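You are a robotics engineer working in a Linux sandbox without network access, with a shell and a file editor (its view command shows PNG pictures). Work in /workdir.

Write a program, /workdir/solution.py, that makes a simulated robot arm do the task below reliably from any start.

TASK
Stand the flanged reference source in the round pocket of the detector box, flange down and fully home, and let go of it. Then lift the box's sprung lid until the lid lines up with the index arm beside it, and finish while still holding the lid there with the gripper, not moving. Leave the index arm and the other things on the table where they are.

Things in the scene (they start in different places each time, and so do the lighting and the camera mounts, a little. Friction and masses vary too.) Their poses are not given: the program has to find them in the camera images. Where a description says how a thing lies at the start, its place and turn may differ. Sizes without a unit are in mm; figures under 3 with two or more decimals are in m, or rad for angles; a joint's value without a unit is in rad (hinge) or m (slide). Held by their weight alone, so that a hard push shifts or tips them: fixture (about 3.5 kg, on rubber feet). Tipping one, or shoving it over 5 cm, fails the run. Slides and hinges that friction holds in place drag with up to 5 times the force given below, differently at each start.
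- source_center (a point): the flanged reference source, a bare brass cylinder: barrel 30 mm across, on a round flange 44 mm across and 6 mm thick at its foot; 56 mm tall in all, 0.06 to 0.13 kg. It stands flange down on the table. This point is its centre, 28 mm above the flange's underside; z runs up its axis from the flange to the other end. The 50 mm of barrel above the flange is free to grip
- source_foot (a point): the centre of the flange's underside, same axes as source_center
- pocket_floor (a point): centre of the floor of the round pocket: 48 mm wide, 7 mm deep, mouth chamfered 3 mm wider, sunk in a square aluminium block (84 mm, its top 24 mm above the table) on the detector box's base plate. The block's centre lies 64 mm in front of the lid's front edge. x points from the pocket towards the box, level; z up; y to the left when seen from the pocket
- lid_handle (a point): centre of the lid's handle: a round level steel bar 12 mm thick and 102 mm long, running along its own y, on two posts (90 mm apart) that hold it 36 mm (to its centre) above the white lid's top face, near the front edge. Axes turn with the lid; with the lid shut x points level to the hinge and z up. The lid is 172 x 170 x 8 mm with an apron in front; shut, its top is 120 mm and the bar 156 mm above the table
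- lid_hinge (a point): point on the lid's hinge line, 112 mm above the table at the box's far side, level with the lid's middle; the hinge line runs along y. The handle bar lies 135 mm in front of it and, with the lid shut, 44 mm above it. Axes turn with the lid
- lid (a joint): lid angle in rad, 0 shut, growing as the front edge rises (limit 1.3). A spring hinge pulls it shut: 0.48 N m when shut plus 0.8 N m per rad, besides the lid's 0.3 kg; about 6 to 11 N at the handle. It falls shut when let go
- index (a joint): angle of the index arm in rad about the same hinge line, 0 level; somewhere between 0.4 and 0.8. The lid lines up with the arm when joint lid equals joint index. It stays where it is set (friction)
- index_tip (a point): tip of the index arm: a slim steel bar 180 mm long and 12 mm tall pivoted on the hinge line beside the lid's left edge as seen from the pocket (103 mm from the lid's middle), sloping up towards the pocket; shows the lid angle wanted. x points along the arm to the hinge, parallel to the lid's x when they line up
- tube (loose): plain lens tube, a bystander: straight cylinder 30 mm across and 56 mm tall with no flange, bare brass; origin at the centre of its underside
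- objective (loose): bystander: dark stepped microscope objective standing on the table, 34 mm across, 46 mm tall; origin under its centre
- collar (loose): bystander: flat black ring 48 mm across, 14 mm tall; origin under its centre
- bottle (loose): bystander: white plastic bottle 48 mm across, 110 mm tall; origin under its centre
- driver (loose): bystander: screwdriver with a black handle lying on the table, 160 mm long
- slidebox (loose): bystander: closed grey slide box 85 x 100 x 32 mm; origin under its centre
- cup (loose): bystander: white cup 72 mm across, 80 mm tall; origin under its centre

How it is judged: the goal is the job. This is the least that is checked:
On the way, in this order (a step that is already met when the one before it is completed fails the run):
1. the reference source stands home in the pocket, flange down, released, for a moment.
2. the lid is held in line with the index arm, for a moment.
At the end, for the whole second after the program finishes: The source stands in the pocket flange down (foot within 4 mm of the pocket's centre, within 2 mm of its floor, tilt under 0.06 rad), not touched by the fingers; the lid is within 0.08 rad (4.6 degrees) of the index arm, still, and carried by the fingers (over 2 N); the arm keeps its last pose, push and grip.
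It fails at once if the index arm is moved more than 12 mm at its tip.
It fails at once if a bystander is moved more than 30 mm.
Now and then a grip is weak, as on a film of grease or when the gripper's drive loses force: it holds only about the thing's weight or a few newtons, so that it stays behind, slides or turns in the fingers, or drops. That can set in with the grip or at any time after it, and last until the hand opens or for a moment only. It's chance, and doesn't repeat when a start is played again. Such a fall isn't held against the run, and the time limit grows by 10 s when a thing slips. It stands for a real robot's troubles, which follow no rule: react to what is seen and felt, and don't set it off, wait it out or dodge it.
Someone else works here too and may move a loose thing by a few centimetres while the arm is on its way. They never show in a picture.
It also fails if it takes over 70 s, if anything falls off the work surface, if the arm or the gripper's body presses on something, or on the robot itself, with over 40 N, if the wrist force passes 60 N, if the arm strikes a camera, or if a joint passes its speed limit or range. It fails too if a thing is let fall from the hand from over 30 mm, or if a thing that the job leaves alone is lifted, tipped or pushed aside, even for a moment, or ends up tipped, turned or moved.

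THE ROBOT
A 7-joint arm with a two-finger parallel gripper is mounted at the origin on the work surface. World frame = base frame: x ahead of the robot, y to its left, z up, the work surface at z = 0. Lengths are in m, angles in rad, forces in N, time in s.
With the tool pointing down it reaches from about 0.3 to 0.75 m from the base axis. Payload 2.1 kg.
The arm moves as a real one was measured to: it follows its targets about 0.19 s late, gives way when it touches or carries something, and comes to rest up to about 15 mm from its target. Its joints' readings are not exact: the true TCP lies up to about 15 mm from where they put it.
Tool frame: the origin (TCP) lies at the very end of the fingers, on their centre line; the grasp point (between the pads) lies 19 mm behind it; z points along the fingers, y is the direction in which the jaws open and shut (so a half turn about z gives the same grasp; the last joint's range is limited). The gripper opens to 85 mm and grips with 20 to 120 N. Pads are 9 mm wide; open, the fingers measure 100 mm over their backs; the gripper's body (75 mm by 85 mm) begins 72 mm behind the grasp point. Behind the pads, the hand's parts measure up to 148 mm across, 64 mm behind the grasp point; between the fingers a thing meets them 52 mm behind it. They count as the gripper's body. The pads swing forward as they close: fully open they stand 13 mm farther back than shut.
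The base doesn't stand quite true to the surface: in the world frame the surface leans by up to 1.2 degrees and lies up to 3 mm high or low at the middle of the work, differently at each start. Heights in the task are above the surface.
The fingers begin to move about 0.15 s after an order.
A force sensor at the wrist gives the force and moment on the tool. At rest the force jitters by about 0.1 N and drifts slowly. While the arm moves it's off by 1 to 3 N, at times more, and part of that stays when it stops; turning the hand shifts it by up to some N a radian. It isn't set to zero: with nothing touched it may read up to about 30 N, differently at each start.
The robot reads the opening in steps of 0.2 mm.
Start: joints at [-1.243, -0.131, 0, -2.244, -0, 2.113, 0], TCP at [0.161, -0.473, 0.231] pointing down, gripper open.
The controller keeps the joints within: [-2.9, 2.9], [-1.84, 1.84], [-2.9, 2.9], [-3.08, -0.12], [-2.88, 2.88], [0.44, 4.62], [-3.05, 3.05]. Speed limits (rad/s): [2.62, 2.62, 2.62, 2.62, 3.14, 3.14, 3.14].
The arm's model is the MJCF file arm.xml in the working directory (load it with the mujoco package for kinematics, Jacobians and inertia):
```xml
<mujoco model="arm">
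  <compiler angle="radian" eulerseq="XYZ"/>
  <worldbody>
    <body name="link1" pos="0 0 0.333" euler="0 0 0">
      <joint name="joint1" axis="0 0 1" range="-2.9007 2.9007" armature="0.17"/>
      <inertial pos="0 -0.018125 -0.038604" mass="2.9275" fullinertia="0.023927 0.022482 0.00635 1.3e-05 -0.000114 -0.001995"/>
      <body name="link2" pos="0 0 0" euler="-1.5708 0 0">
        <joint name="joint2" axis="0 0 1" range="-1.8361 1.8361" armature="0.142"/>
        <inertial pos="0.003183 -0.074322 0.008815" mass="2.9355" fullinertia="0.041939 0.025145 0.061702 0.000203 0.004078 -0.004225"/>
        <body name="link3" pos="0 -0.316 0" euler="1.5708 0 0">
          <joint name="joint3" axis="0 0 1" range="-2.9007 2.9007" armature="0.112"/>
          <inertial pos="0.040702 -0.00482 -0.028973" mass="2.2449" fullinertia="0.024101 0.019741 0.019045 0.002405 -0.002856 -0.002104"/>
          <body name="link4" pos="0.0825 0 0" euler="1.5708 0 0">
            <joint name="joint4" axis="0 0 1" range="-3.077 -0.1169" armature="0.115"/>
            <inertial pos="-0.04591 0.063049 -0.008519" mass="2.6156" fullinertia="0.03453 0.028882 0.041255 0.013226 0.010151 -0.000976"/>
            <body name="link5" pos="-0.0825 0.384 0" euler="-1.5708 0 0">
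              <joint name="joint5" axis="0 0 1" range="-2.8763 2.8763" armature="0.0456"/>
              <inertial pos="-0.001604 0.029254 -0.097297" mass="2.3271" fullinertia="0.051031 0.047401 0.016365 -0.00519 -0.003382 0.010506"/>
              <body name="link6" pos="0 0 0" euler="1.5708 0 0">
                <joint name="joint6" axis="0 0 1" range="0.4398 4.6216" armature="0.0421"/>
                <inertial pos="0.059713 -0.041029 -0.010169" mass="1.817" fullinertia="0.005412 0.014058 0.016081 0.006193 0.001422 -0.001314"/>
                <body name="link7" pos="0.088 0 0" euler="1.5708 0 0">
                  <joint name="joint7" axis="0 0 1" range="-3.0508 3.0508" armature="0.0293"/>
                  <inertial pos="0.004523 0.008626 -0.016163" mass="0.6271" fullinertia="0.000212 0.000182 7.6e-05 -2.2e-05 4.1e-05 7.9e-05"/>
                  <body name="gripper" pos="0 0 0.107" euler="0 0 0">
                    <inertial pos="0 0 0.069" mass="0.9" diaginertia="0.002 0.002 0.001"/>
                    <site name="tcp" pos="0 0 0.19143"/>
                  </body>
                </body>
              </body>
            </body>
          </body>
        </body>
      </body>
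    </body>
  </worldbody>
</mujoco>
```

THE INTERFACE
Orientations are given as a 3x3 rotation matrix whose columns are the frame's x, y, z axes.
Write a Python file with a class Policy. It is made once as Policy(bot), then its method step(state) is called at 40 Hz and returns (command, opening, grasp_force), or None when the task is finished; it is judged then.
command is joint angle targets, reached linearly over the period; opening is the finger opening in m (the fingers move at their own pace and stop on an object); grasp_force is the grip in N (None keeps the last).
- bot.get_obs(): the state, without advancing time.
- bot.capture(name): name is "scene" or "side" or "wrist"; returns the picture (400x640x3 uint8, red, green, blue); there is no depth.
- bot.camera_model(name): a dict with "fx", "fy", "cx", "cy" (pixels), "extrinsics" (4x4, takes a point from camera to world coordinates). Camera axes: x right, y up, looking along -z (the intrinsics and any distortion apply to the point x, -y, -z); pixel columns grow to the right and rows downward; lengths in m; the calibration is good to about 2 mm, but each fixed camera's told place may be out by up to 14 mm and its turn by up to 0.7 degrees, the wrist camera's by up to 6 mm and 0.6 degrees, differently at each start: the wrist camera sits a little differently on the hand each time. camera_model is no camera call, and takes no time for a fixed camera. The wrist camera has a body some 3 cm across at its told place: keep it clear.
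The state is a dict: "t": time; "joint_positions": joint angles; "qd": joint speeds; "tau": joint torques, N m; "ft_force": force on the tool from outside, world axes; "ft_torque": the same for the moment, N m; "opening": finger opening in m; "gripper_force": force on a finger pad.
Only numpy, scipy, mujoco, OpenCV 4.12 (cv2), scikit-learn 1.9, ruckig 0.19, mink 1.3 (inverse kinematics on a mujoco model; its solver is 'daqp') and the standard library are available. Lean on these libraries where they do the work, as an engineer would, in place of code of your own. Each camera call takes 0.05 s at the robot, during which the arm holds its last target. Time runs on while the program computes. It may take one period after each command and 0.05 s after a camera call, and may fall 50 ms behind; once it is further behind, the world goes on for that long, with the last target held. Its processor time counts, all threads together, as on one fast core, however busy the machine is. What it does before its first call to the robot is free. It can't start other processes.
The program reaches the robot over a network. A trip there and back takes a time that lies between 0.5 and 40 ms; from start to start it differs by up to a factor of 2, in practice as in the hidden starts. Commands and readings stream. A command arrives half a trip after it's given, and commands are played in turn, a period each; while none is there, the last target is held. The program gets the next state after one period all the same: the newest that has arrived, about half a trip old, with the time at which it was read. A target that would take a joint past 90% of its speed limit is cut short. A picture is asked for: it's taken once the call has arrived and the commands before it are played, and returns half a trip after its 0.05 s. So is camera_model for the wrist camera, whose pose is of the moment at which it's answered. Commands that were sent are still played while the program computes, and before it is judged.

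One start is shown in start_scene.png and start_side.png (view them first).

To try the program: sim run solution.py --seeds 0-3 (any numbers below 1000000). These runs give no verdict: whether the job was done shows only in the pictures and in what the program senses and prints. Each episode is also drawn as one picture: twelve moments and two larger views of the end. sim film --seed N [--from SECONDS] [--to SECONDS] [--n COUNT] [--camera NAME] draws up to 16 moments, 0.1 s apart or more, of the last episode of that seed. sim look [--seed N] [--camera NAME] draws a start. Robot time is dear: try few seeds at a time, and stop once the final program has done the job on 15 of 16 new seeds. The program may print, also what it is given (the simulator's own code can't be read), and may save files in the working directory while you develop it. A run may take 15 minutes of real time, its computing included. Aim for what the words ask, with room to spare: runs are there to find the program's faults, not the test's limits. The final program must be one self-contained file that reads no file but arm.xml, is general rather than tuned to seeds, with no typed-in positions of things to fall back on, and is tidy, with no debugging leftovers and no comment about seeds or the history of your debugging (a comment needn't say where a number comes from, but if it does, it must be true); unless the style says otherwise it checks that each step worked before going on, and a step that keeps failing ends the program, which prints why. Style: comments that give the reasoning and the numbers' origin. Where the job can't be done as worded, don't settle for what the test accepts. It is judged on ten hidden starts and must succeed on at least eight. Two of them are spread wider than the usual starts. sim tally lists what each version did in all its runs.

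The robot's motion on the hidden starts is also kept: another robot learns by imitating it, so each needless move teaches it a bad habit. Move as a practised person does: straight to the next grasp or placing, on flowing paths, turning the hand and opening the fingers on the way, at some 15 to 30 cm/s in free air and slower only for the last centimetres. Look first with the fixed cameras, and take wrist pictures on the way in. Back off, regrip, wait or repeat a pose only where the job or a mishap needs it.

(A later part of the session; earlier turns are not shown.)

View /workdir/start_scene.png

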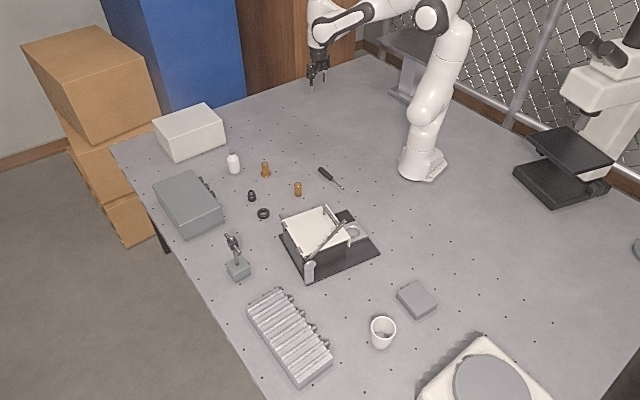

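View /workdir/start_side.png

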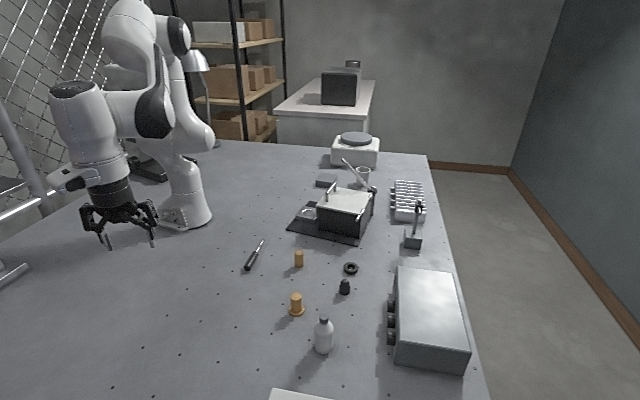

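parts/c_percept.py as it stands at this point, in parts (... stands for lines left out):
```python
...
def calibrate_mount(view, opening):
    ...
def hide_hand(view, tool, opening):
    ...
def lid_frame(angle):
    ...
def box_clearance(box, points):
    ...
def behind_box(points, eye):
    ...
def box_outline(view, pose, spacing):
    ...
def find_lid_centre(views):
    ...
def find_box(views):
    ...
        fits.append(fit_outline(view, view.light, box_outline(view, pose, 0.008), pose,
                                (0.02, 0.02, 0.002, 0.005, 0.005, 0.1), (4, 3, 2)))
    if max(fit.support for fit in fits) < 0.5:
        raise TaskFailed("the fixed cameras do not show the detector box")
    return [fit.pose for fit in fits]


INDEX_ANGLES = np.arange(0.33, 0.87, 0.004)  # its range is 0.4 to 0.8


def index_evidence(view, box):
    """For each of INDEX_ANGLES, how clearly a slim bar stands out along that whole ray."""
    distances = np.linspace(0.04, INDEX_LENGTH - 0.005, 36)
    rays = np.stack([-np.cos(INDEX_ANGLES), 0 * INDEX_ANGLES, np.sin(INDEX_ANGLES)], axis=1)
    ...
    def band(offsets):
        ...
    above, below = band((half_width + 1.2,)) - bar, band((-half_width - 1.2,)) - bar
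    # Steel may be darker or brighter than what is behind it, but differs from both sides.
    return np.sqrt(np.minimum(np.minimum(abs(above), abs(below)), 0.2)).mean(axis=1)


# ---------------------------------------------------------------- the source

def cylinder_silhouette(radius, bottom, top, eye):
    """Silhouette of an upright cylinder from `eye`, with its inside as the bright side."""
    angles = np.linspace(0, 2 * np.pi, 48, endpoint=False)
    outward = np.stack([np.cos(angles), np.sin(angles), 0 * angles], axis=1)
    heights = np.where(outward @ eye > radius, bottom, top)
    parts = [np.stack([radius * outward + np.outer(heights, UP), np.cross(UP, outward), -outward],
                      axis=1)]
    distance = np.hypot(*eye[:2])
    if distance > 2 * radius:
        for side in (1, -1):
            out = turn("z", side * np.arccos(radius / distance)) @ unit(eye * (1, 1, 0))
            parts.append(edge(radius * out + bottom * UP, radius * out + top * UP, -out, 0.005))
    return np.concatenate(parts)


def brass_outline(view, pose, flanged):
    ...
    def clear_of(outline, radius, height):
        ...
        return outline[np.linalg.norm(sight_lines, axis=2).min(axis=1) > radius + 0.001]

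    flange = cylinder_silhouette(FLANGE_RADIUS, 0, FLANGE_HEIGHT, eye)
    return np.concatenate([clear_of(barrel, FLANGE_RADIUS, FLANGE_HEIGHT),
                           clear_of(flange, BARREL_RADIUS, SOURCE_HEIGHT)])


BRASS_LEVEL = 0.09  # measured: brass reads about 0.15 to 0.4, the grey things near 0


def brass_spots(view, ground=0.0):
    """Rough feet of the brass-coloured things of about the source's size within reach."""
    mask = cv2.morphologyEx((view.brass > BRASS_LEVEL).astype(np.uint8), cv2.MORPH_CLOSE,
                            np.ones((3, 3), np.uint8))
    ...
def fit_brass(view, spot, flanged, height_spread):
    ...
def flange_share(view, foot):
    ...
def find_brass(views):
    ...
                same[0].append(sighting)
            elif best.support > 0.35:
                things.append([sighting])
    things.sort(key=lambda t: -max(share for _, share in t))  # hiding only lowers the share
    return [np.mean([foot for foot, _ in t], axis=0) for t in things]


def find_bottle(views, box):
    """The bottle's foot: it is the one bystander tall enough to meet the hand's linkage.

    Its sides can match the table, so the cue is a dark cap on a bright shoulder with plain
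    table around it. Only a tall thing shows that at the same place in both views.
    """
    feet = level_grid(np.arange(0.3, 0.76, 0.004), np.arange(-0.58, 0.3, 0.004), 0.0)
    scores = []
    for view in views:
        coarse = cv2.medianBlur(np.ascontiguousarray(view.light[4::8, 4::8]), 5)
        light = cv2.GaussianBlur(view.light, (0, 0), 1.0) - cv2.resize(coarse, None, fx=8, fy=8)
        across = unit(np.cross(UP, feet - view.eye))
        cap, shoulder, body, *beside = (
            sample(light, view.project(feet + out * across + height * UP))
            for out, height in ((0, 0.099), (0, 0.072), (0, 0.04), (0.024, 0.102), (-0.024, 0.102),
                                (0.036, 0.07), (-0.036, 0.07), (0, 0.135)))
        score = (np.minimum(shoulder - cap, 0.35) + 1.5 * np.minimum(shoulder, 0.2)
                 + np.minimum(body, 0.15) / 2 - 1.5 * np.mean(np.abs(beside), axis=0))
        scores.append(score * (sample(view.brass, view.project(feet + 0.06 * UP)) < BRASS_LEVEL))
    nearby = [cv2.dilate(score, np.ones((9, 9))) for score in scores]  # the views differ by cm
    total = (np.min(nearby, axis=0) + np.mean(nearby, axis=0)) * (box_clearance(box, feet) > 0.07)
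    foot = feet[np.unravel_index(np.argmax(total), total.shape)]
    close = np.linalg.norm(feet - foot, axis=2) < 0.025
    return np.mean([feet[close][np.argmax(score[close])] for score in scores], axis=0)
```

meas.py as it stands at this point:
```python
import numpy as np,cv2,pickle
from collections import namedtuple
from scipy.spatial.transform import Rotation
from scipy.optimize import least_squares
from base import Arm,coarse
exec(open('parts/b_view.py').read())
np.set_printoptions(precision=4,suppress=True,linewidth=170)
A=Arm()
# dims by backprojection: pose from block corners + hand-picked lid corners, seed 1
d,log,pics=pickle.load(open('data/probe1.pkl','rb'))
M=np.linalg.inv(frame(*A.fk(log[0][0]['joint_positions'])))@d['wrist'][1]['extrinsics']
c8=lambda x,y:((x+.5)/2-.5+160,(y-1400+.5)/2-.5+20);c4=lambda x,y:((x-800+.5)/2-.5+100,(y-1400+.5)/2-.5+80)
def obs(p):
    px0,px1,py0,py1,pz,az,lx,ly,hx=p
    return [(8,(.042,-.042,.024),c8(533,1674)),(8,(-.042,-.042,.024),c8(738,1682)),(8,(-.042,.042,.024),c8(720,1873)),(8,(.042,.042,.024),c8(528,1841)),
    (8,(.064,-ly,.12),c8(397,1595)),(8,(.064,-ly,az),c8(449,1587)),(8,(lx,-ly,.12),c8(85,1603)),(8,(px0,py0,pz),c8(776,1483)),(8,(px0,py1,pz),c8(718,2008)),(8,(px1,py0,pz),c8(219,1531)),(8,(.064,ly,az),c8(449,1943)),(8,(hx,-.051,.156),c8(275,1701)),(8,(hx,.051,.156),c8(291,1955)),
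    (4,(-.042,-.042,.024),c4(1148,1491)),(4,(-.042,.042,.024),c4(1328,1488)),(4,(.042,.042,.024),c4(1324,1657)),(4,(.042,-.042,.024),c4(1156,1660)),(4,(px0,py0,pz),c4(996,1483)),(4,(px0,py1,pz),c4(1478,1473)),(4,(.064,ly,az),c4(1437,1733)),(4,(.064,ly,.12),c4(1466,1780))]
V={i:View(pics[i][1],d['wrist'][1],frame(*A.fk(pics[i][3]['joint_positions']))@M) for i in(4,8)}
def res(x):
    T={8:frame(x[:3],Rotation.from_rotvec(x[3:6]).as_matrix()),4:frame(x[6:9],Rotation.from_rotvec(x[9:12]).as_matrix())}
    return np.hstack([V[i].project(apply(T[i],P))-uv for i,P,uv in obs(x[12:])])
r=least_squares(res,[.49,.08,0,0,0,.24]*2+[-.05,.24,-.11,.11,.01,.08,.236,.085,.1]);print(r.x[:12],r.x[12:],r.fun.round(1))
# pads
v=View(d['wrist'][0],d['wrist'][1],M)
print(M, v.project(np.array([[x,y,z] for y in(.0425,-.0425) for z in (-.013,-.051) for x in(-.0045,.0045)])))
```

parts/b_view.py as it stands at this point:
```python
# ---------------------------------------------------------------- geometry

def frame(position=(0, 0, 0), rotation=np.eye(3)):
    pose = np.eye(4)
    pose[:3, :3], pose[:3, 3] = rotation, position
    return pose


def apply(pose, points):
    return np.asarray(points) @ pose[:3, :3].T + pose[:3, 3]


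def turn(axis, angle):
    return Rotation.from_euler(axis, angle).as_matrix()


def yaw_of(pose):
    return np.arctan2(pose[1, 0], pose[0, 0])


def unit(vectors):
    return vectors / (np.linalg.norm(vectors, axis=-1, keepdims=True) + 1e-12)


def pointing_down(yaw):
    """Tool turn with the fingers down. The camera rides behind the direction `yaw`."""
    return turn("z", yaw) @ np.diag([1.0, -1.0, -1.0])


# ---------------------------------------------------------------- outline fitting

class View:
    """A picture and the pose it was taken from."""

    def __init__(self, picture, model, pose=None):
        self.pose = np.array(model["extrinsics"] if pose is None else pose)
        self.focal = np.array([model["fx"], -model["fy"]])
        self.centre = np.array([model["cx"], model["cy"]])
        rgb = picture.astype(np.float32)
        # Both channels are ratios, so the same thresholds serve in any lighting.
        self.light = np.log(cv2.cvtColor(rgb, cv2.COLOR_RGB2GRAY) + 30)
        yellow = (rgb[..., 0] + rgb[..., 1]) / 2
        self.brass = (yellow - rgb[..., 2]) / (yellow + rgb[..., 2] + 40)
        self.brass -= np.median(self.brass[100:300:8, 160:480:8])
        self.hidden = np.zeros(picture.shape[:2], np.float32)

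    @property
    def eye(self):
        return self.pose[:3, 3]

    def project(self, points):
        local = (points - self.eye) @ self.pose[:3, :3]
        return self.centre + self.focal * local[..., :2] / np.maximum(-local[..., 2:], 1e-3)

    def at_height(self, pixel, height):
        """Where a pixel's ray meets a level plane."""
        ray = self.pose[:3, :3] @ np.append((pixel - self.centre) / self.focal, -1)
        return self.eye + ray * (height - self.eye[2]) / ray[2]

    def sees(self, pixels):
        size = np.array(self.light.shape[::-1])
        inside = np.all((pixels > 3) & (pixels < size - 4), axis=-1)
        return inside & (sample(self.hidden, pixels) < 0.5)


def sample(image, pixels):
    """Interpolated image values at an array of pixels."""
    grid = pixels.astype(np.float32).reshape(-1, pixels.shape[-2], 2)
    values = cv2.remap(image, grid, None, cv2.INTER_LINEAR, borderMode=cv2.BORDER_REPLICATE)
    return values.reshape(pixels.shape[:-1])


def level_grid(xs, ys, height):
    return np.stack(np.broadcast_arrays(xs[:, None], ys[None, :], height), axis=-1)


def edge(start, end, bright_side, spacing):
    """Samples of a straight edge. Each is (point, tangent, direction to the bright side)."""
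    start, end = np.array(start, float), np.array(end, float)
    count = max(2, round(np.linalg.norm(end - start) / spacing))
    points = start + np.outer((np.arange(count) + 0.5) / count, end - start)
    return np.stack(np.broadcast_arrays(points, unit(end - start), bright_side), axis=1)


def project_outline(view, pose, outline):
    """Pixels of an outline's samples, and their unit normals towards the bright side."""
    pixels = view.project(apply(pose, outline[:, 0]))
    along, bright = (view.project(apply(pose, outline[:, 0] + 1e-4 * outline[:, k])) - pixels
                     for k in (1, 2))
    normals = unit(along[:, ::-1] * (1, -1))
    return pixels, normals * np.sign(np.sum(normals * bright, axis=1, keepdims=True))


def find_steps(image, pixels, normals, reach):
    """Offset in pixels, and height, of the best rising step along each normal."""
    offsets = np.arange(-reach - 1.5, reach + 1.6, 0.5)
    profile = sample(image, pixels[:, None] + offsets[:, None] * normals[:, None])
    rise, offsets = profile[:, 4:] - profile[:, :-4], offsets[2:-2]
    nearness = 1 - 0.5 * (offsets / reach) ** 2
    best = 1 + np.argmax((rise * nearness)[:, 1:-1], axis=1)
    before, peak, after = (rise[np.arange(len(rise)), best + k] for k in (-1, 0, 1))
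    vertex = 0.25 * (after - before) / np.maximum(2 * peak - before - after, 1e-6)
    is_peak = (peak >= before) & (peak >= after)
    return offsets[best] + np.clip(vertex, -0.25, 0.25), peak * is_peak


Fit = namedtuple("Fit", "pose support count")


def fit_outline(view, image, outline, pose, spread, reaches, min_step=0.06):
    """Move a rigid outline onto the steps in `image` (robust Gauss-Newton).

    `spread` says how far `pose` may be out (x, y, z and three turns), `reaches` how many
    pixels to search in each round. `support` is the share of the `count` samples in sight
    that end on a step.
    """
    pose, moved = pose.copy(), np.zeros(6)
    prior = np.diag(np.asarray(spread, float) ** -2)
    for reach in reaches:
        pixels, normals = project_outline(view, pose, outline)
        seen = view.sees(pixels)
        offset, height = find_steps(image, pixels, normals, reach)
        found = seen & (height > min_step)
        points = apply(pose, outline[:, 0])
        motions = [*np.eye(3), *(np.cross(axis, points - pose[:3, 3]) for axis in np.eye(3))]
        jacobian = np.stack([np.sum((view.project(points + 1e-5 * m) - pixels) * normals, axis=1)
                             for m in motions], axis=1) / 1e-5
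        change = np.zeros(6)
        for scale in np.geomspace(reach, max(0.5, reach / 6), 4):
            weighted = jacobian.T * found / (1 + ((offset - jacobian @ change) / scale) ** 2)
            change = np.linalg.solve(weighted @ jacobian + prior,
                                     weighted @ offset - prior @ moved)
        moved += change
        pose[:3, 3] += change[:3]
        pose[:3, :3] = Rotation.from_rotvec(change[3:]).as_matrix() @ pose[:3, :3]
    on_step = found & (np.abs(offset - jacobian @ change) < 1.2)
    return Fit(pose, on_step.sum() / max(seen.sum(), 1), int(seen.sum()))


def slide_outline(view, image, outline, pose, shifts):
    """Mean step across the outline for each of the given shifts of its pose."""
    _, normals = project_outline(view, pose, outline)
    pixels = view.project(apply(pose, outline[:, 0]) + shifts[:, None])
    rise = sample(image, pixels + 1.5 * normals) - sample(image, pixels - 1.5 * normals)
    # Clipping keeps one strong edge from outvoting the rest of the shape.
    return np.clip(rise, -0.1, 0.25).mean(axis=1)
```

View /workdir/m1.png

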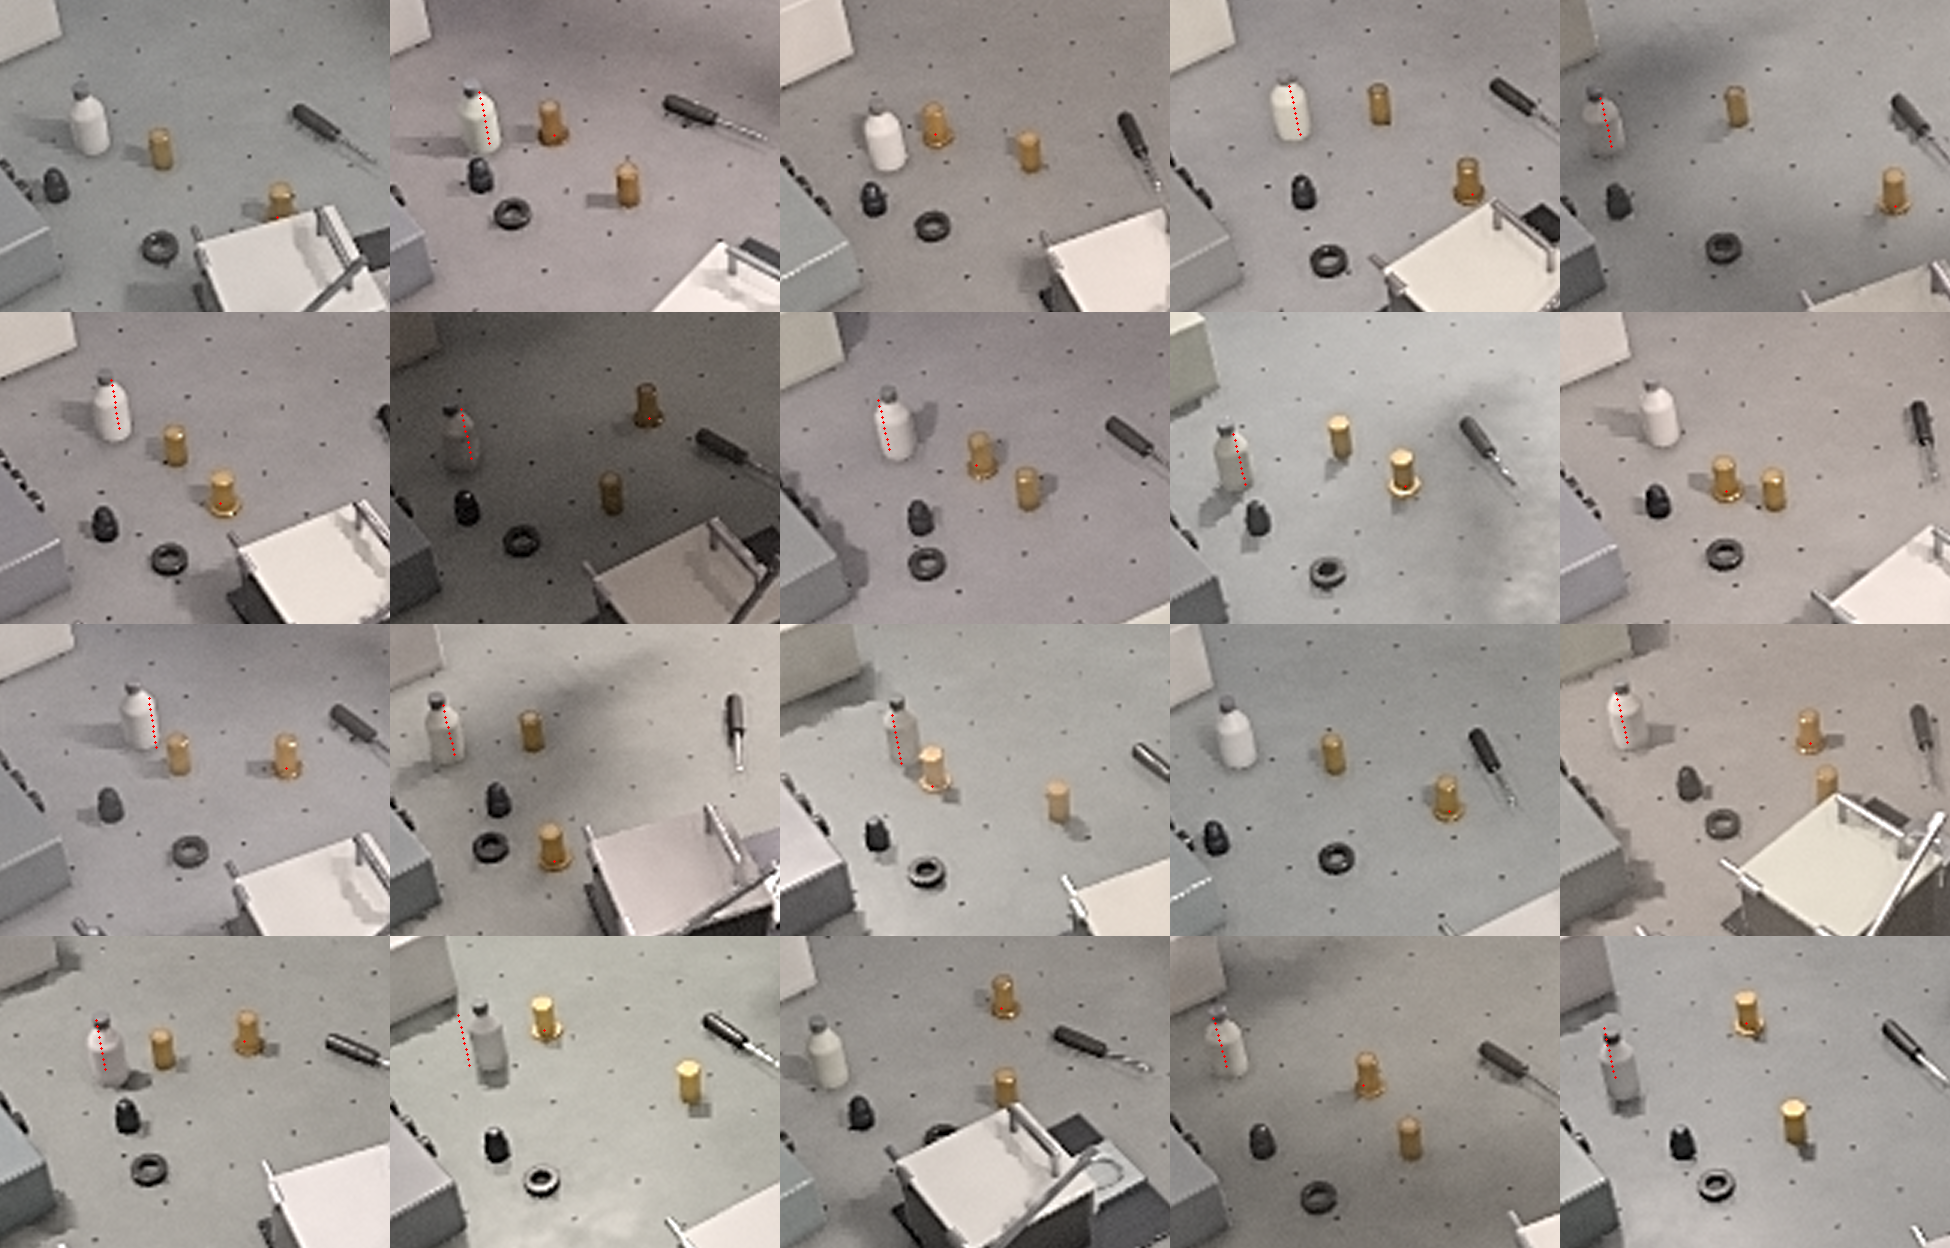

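```bash
cd /workdir; python - <<'E'
s=open('parts/c_percept.py').read()
a=s.index("def cylinder_silhouette");b=s.index("BRASS_LEVEL = ")
s=s[:a]+'''def cylinder_silhouette(radius, height, eye):
    """Silhouette of a cylinder along z from `eye`, with its inside as the bright side."""
    angles = np.linspace(0, 2 * np.pi, 48, endpoint=False)
    outward = np.stack([np.cos(angles), np.sin(angles), 0 * angles], axis=1)
    near = outward @ eye > radius
    # Of an end face in sight the far arc bounds the shape, of one out of sight the near arc.
    parts = [np.stack([radius * out + z * UP, np.cross(UP, out), -out], axis=1)
             for z, in_sight in ((0, eye[2] < 0), (height, eye[2] > height))
             for out in [outward[near != in_sight]]]
    distance = np.hypot(*eye[:2])
    if distance > 2 * radius:
        for side in (1, -1):
            out = turn("z", side * np.arccos(radius / distance)) @ unit(eye * (1, 1, 0))
            parts.append(edge(radius * out, radius * out + height * UP, -out, 0.005))
    return np.concatenate(parts)


def brass_outline(view, pose, flanged=True):
    """Silhouette of the source, or of the plain tube that looks like it."""
    eye = apply(np.linalg.inv(pose), view.eye)
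    barrel = cylinder_silhouette(BARREL_RADIUS, SOURCE_HEIGHT, eye)
    if not flanged:
        return barrel

    def clear_of(outline, radius, height):
        points = outline[:, None, 0]
        sight = points + np.linspace(-0.06, 0.06, 61)[:, None] * unit(eye - points)
        within = ((np.hypot(sight[..., 0], sight[..., 1]) < radius + 0.001)
                  & (np.abs(sight[..., 2] - height / 2) < height / 2 + 0.001))
        return outline[~within.any(axis=1)]

    flange = cylinder_silhouette(FLANGE_RADIUS, FLANGE_HEIGHT, eye)
    return np.concatenate([clear_of(barrel, FLANGE_RADIUS, FLANGE_HEIGHT),
                           clear_of(flange, BARREL_RADIUS, SOURCE_HEIGHT)])


'''+s[b:]
s=s.replace("def find_bottle(views, box):","def find_bottle(views, box, near):").replace("    feet = level_grid(np.arange(0.3, 0.76, 0.004), np.arange(-0.58, 0.3, 0.004), 0.0)","    span = np.arange(-0.15, 0.15, 0.004)\n    feet = level_grid(near[0] + span, near[1] + span, 0.0)")
s=s.replace("    foot = feet[np.unravel_index(np.argmax(total)","    print('bottle',total.max()) #DBG\n    if total.max() < 0.55:\n        return None\n    foot = feet[np.unravel_index(np.argmax(total)")
s=s.replace('''INDEX_ANGLES = ''','''def track_box(view, pose, doubt):
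    """Refit the box in a wrist picture, from a pose that may be `doubt` out sideways."""
    span = np.arange(-doubt, doubt + 1e-4, 0.003)
    shifts = level_grid(span, span, 0.0).reshape(-1, 3)
    outline = box_outline(view, pose, 0.006)
    in_sight = outline[view.sees(view.project(apply(pose, outline[:, 0])))]
    if len(in_sight) < 40:
        return Fit(pose, 0.0, len(in_sight))
    best = np.argmax(slide_outline(view, view.light, in_sight[::2], pose, shifts, gap=3))
    return fit_outline(view, view.light, outline, frame(shifts[best]) @ pose,
                       (0.01, 0.01, 0.01, 0.01, 0.01, 0.03), (10, 6, 3, 2))


INDEX_ANGLES = ''',1)
open('parts/c_percept.py','w').write(s)
s=open('parts/b_view.py').read()
s=s.replace("pose, shifts):","pose, shifts, gap=1.5):").replace("1.5 * normals","gap * normals")
open('parts/b_view.py','w').write(s)
E
cat > parts/e_policy.py <<'E'
# ---------------------------------------------------------------- the job

FAST, NEAR, FINE = 0.28, 0.12, 0.04  # m/s: in free air, closing in, and into the pocket
GRIP_HEIGHT = 0.022  # fingertips above the source's foot: 34 mm of barrel lie on the pads
SOURCE_OPENING, BAR_OPENING = 0.060, 0.040  # about 15 mm to spare on either side
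HANDLE_LEAN = -0.5


class Mishap(Exception):
    """A step went wrong in a way that another try can mend."""


class Policy:
    def __init__(self, bot):
        self.bot, self.arm = bot, Arm()
        self.script = self.job()
        self.state = None
        self.opening, self.grip = FULL_OPENING, 50.0
        self.held_width = None

    def step(self, state):
        self.state = state
        try:
            next(self.script)
        except StopIteration:
            return None
        except TaskFailed as failure:
            print(f"Giving up: {failure}.")
            return None
        return self.arm.command(self.state), self.opening, self.grip

    def job(self):
        self.survey()
        self.arm.start(self.state)
        try:
            yield from self.pick()
            yield from self.carry()
            yield from self.seat()
            yield from self.grasp_handle()
            yield from self.lift_lid()
        except Mishap as m:
            raise TaskFailed(m)

    @property
    def tool(self):
        return self.arm.tool(self.state["joint_positions"])

    def until(self, done, timeout=8.0):
        deadline = self.state["t"] + timeout
        while not done() and self.state["t"] < deadline:
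            yield
            if self.held_width and self.state["opening"] < self.held_width - 0.005:
                raise Mishap("it slipped out of the fingers")

    def arriving(self, early=0.0, stroke=None):
        yield from self.until(lambda: (stroke or self.arm).time_left <= early)

    def pause(self, seconds):
        yield from self.until(lambda: False, seconds)

    def look(self):
        before = self.state
        picture = self.bot.capture("wrist")
        self.state = after = self.bot.get_obs()
        path = CubicHermiteSpline(*([before[k], after[k]] for k in ("t", "joint_positions", "qd")))
        tool = self.arm.tool(path(max(after["t"] - 0.05, before["t"])))
        view = View(picture, self.lens, tool @ self.mount)
        hide_hand(view, tool, after["opening"])
        return view, tool

    def survey(self):
        views = [View(self.bot.capture(n), self.bot.camera_model(n)) for n in ("scene", "side")]
        boxes = find_box(views)
        self.box = frame(np.mean([b[:3, 3] for b in boxes], axis=0), turn("z", np.mean([yaw_of(b) for b in boxes])))
        self.index = INDEX_ANGLES[np.argmax(sum(index_evidence(v, b) for v, b in zip(views, boxes)))]
        for view, box in zip(views, boxes):
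            view.pose[:3, 3] += self.box[:3, 3] - box[:3, 3]
        self.brass = find_brass(views)
        self.bottle = find_bottle(views, self.box, self.brass[0])
        self.lens = self.bot.camera_model("wrist")
        told = np.linalg.inv(self.tool) @ self.lens["extrinsics"]
        self.mount = calibrate_mount(View(self.bot.capture("wrist"), self.lens, told), self.state["opening"])
        self.state = self.bot.get_obs()

    def grasp_yaw(self, foot):
        yaws = np.arange(-1.6, 1.6, 0.05)
        rim = np.array([(x * a, y * b, 0) for a, b in ((0.02, 0.07), (0, 0.07), (0.038, 0.043), (0.038, 0)) for x in (1, -1) for y in (1, -1)])
        points = np.array([apply(frame(foot, turn("z", yaw)), rim) for yaw in yaws])
        room = box_clearance(self.box, points) - 0.015
        if self.bottle is not None:
            room = np.minimum(room, np.linalg.norm((points - self.bottle)[..., :2], axis=2) - 0.024)
        natural = (np.arctan2(foot[1], foot[0]) + yaw_of(self.box)) / 2
        return yaws[np.argmax(np.minimum(room.min(axis=1), 0.03) - 0.008 * np.abs(yaws - natural))]

    def see_source(self, foot):
        view, tool = self.look()
        for spot in sorted(brass_spots(view, foot[2]), key=lambda s: np.linalg.norm(s - foot)):
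            fit, tube = (fit_brass(view, spot, flanged, 0.006) for flanged in (True, False))
            print('src',round(self.state['t'],2),P6(fit.pose)[:3],fit[1:],tube[1:],tool[:3,3]*1e3,self.arm.error[:3]*1e3) #DBG
            if fit.support > max(0.6, tube.support) and fit.count > 25:
                return fit.pose[:3, 3]
        return foot

    def pick(self):
        arm, foot = self.arm, self.brass[0]
        yaw = self.grasp_yaw(foot)
        self.opening = SOURCE_OPENING
        arm.move(hand_pose(foot + 0.14 * UP, yaw), FAST)
        yield from self.arriving(0.55)
        foot = self.see_source(foot)
        arm.move(hand_pose(foot + 0.075 * UP, yaw), FAST)
        yield from self.arriving(0.35)
        foot = self.see_source(foot)
        arm.shift((foot - arm.goal[:3]) * (1, 1, 0), NEAR)
        arm.move(hand_pose(foot + GRIP_HEIGHT * UP, yaw), NEAR)
        yield from self.arriving(0.3)
        foot = self.see_source(foot)
        arm.move(hand_pose(foot + GRIP_HEIGHT * UP, yaw), NEAR)
        yield from self.arriving(0.1)
        yield from self.close_on(2 * BARREL_RADIUS)
        self.held = np.linalg.inv(self.tool) @ frame(foot)
        print('held',P6(self.held)) #DBG

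    def close_on(self, width):
        self.opening = 0.0
        yield from self.until(lambda: self.state["gripper_force"] > 15, 0.8)
        print('closed',self.state['t'],self.state['opening'],self.state['gripper_force'],self.arm.error*1e3) #DBG
        if abs(self.state["opening"] - width) > 0.004:
            raise Mishap("the fingers missed their grip")
        self.held_width = width

    def see_box(self, doubt):
        view, tool = self.look()
        hand = view.hidden
        view.hidden = np.maximum(hand, cv2.dilate(np.float32(view.brass > BRASS_LEVEL), np.ones((7, 7))))
        fit = track_box(view, self.box, doubt)
        view.hidden = hand
        print('box',round(self.state['t'],2),P6(fit.pose),fit[1:],apply(np.linalg.inv(fit.pose),tool[:3,3])*1e3,self.arm.error[:3]*1e3) #DBG
        if fit.support > 0.5:
            self.box = fit.pose
        return view, tool

    def over_pocket(self, height):
        yaw = yaw_of(self.box)
        return hand_pose(apply(self.box, height * UP) - pointing_down(yaw) @ self.held[:3, 3], yaw)

    def carry(self):
        arm = self.arm
        arm.shift(0.075 * UP, FAST)
        yield from self.arriving(0.4)
        arm.move(self.over_pocket(0.075), FAST)
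        yield from self.arriving(0.5)
        self.see_box(0.03)
        arm.move(self.over_pocket(0.075), NEAR)
        yield from self.arriving(0.35)
        arm.move(self.over_pocket(BLOCK_TOP + 0.01), NEAR)
        yield from self.arriving(0.2)

    def seat(self):
        arm = self.arm
        self.see_box(0.006)
        arm.move(self.over_pocket(BLOCK_TOP + 0.01), NEAR)
        rest = self.state["ft_force"]
        arm.move(self.over_pocket(POCKET_FLOOR - 0.006), FINE)
        yield from self.until(lambda: self.state["ft_force"][2] - rest[2] > 3, 1.3)
        print('seat',self.state['t'],P6(np.linalg.inv(self.box)@self.tool@self.held),self.state['ft_force']-rest) #DBG
        self.see_box(0.003) #DBG
        self.held_width, self.opening = None, 0.05
        yield from self.until(lambda: self.state["opening"] > 0.035, 1)

    def at_handle(self, angle, back=0.0):
        bar = apply(self.box @ lid_frame(angle), BAR_FROM_HINGE)
        pose = hand_pose(bar, yaw_of(self.box) - np.pi / 2, (HANDLE_LEAN + angle) * self.box[:3, 1])
        pose[:3] += (0.014 - back) * hand_frame(pose)[:3, 2]
        return pose

    def grasp_handle(self):
        arm = self.arm
        ready = self.at_handle(0, 0.06)
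        arm.shift((ready[2] - arm.goal[2]) * UP, FAST)
        yield from self.pause(0.4)
        arm.move(ready, FAST)
        yield from self.pause(0.1)
        self.opening = BAR_OPENING
        self.see_box(0.009)
        yield from self.arriving(0.45)
        self.see_box(0.015)
        arm.move(self.at_handle(0, 0.03), NEAR)
        yield from self.arriving(0.15)
        self.see_box(0.006)
        arm.move(self.at_handle(0, 0.03), NEAR)
        arm.move(self.at_handle(0), NEAR)
        yield from self.arriving(0.05)
        yield from self.close_on(2 * BAR_RADIUS)
        self.see_box(0.006) #DBG

    def lift_lid(self):
        arm = self.arm
        start = self.at_handle(0)
        arm.follow(lambda share: self.at_handle(share * self.index) - start, 0.15)

        def done():
            angle = np.linalg.norm(arm.reference[4:] - start[4:])
            radius = np.linalg.norm(BAR_FROM_HINGE)
            tangent = (self.box @ lid_frame(angle))[:3, :3] @ np.cross((0, 1, 0), BAR_FROM_HINGE) / radius
            arm.effort = tangent * (0.48 + 0.8 * angle + 0.3 * 9.81 * 0.09 * np.cos(angle)) / radius
            arm.free = np.zeros((6, 6))
            arm.free[:3, :3] = np.outer(tangent, tangent)
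            return arm.time_left <= 0
        yield from self.until(done)
        yield from self.pause(0.3)
        self.look()
        self.bot.capture('side');self.bot.capture('scene') #DBG
        print('end',self.index,self.state['t'],self.arm.error*1e3,self.state['opening']) #DBG
E
cat > parts/z_rec.py <<'E'


import pickle,time
np.set_printoptions(precision=1,suppress=True,linewidth=190,legacy='1.25')
P6=lambda T:np.r_[T[:3,3]*1e3,np.degrees(Rotation.from_matrix(T[:3,:3]).as_euler('xyz'))]
class Rec:
    def __init__(s,b,p): s.b=b;s.p=p;s.pics=[];s.cm={}
    def get_obs(s): return s.b.get_obs()
    def camera_model(s,n): s.cm[n]=s.b.camera_model(n);return s.cm[n]
    def capture(s,n):
        im=s.b.capture(n);s.pics.append(dict(name=n,im=im,t=s.p.state['t']));return im
_P=Policy
class Policy(_P):
    def __init__(s,bot): super().__init__(Rec(bot,s));s.log=[]
    def look(s):
        v,t=super().look();s.bot.pics[-1].update(pose=v.pose.copy(),tool=t,opening=s.state['opening'],box=s.box.copy(),held=getattr(s,'held',None),w=s.held_width);return v,t
    def step(s,st):
        t=time.process_time();r=super().step(st)
        if r is None:
            fn='data/r_%d.pkl'%int(s.bot.pics[0]['im'].astype(int).sum());pickle.dump(dict(pics=s.bot.pics,cm=s.bot.cm,log=s.log,index=getattr(s,'index',None)),open(fn,'wb'));print(fn)
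        else: s.log.append((s.state,r,s.arm.reference,s.arm.error,time.process_time()-t))
        return r
E
cat > build.sh <<'E'
cat parts/[a-e]_*.py | grep -v '#DBG' > solution.py
cat parts/[a-e]_*.py parts/z_rec.py $1 > dev.py
E
cat > go.sh <<'E'
sh build.sh $2; sim run dev.py --seeds $1 > o.txt; sed -E 's/([0-9]\.[0-9]{3})[0-9]+/\1/g' o.txt
python - <<'P'
import re,os,pickle,cv2,numpy as np
for blk in re.split(r'(?m)^(?=seed \d+:)',open('o.txt').read()):
    m=re.match(r'seed (\d+):.*?(data/r_\d+.pkl)',blk,re.S)
    if not m: continue
    s,f=m.groups();os.rename(f,f'data/run{s}.pkl');p=[x['im'] for x in pickle.load(open(f'data/run{s}.pkl','rb'))['pics'][3:]][-15:];p+=[p[0]*0]*(-len(p)%3)
    cv2.imwrite(f'pics/w{s}.png',np.vstack([np.hstack(p[i:i+3]) for i in range(0,len(p),3)])[...,::-1])
P
E
sh go.sh 1
```

View /workdir/pics/w1.png

```text
seed 1: ran (12.69 s, 0.12 s of it while the program computed)
  peaks (forces smoothed over 0.04 s; joint_speed as a share of its limit): {'wrist_N': 12.24, 'joint_speed': 0.56}
  printed:
    bottle 1.183
    src 1.84 [ 537.  -358.3    3.7] (0.666, 33) (0.516, 31) [ 452.8 -374.9  162.8] [ 0.8 -0.4 -1.2]
    src 2.26 [ 537.8 -358.1    4.6] (0.580, 62) (0.285, 70) [ 537.2 -350.4  117.2] [-0.6 -1.7 -3.9]
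    src 2.26 [ 528.6 -187.    -2.3] (0.3, 70) (0.485, 70) [ 537.2 -350.4  117.2] [-0.6 -1.7 -3.9]
    src 2.73 [ 539.4 -356.9    2.5] (0.457, 59) (0.253, 63) [ 540.3 -358.    48. ] [-3.3 -0.4  0.9]
    src 2.73 [ 532.  -178.7    3.7] (0.133, 45) (0.510, 49) [ 540.3 -358.    48. ] [-3.3 -0.4  0.9]
    closed 3.25 0.028 49.945 [-2.7  0.9  2.8  0.2 -0.7 -3.9]
    held [  -3.1   -0.4   19.7 -180.    -0.   -17. ]
    box 5.39 [468.9  97.2   1.6  -0.5   0.9  16.3] (0.818, 182) [ -9.1 -82.   92.4] [ 1.7  0.3 -1. ]
    box 6.01 [470.5  98.7   3.4  -0.4   1.2  16.3] (0.860, 143) [-1.4  2.2 65.9] [ 2.7 -3.3 -3.5]
    seat 6.608 [-0.7  1.  15.2  0.  -1.4 16.8] [-0.9  0.  10.4]
    box 6.67 [470.1  99.4   2.9  -0.4   1.3  16.3] (0.874, 135) [ 2.6 -0.3 35.6] [ 1.4 -0.8 -0.5]
    box 7.49 [470.3  98.1   3.4  -0.4   1.5  16.3] (0.738, 168) [ 5.4  0.  79.7] [-2.5 -1.2  8.5]
    box 8.53 [469.8  96.1   5.1  -0.7   0.5  16.1] (0.721, 276) [ 55.9  -0.8 194. ] [ 2.8  3.1 -1.6]
    box 8.95 [469.8  97.7   4.7  -0.6   0.4  16.1] (0.766, 253) [ 82.   -1.9 177.2] [ 2.5  2.  -2.5]
    closed 9.8 0.010 16.450 [-0.1 -0.6  1.6 -1.9  0.8  4.7]
    box 9.87 [469.   98.5   6.3  -0.6   0.8  16.1] (0.870, 177) [102.7  -0.1 142.4] [-0.1 -0.6  1.6]
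    end 0.606 11.258 [-3.5  5.3 -3.6  5.2  0.8  2.5] 0.008
    data/r_104224655.pkl
seed 1 drawn, picture: /workdir/pics/film_24_1.png
1 run
```

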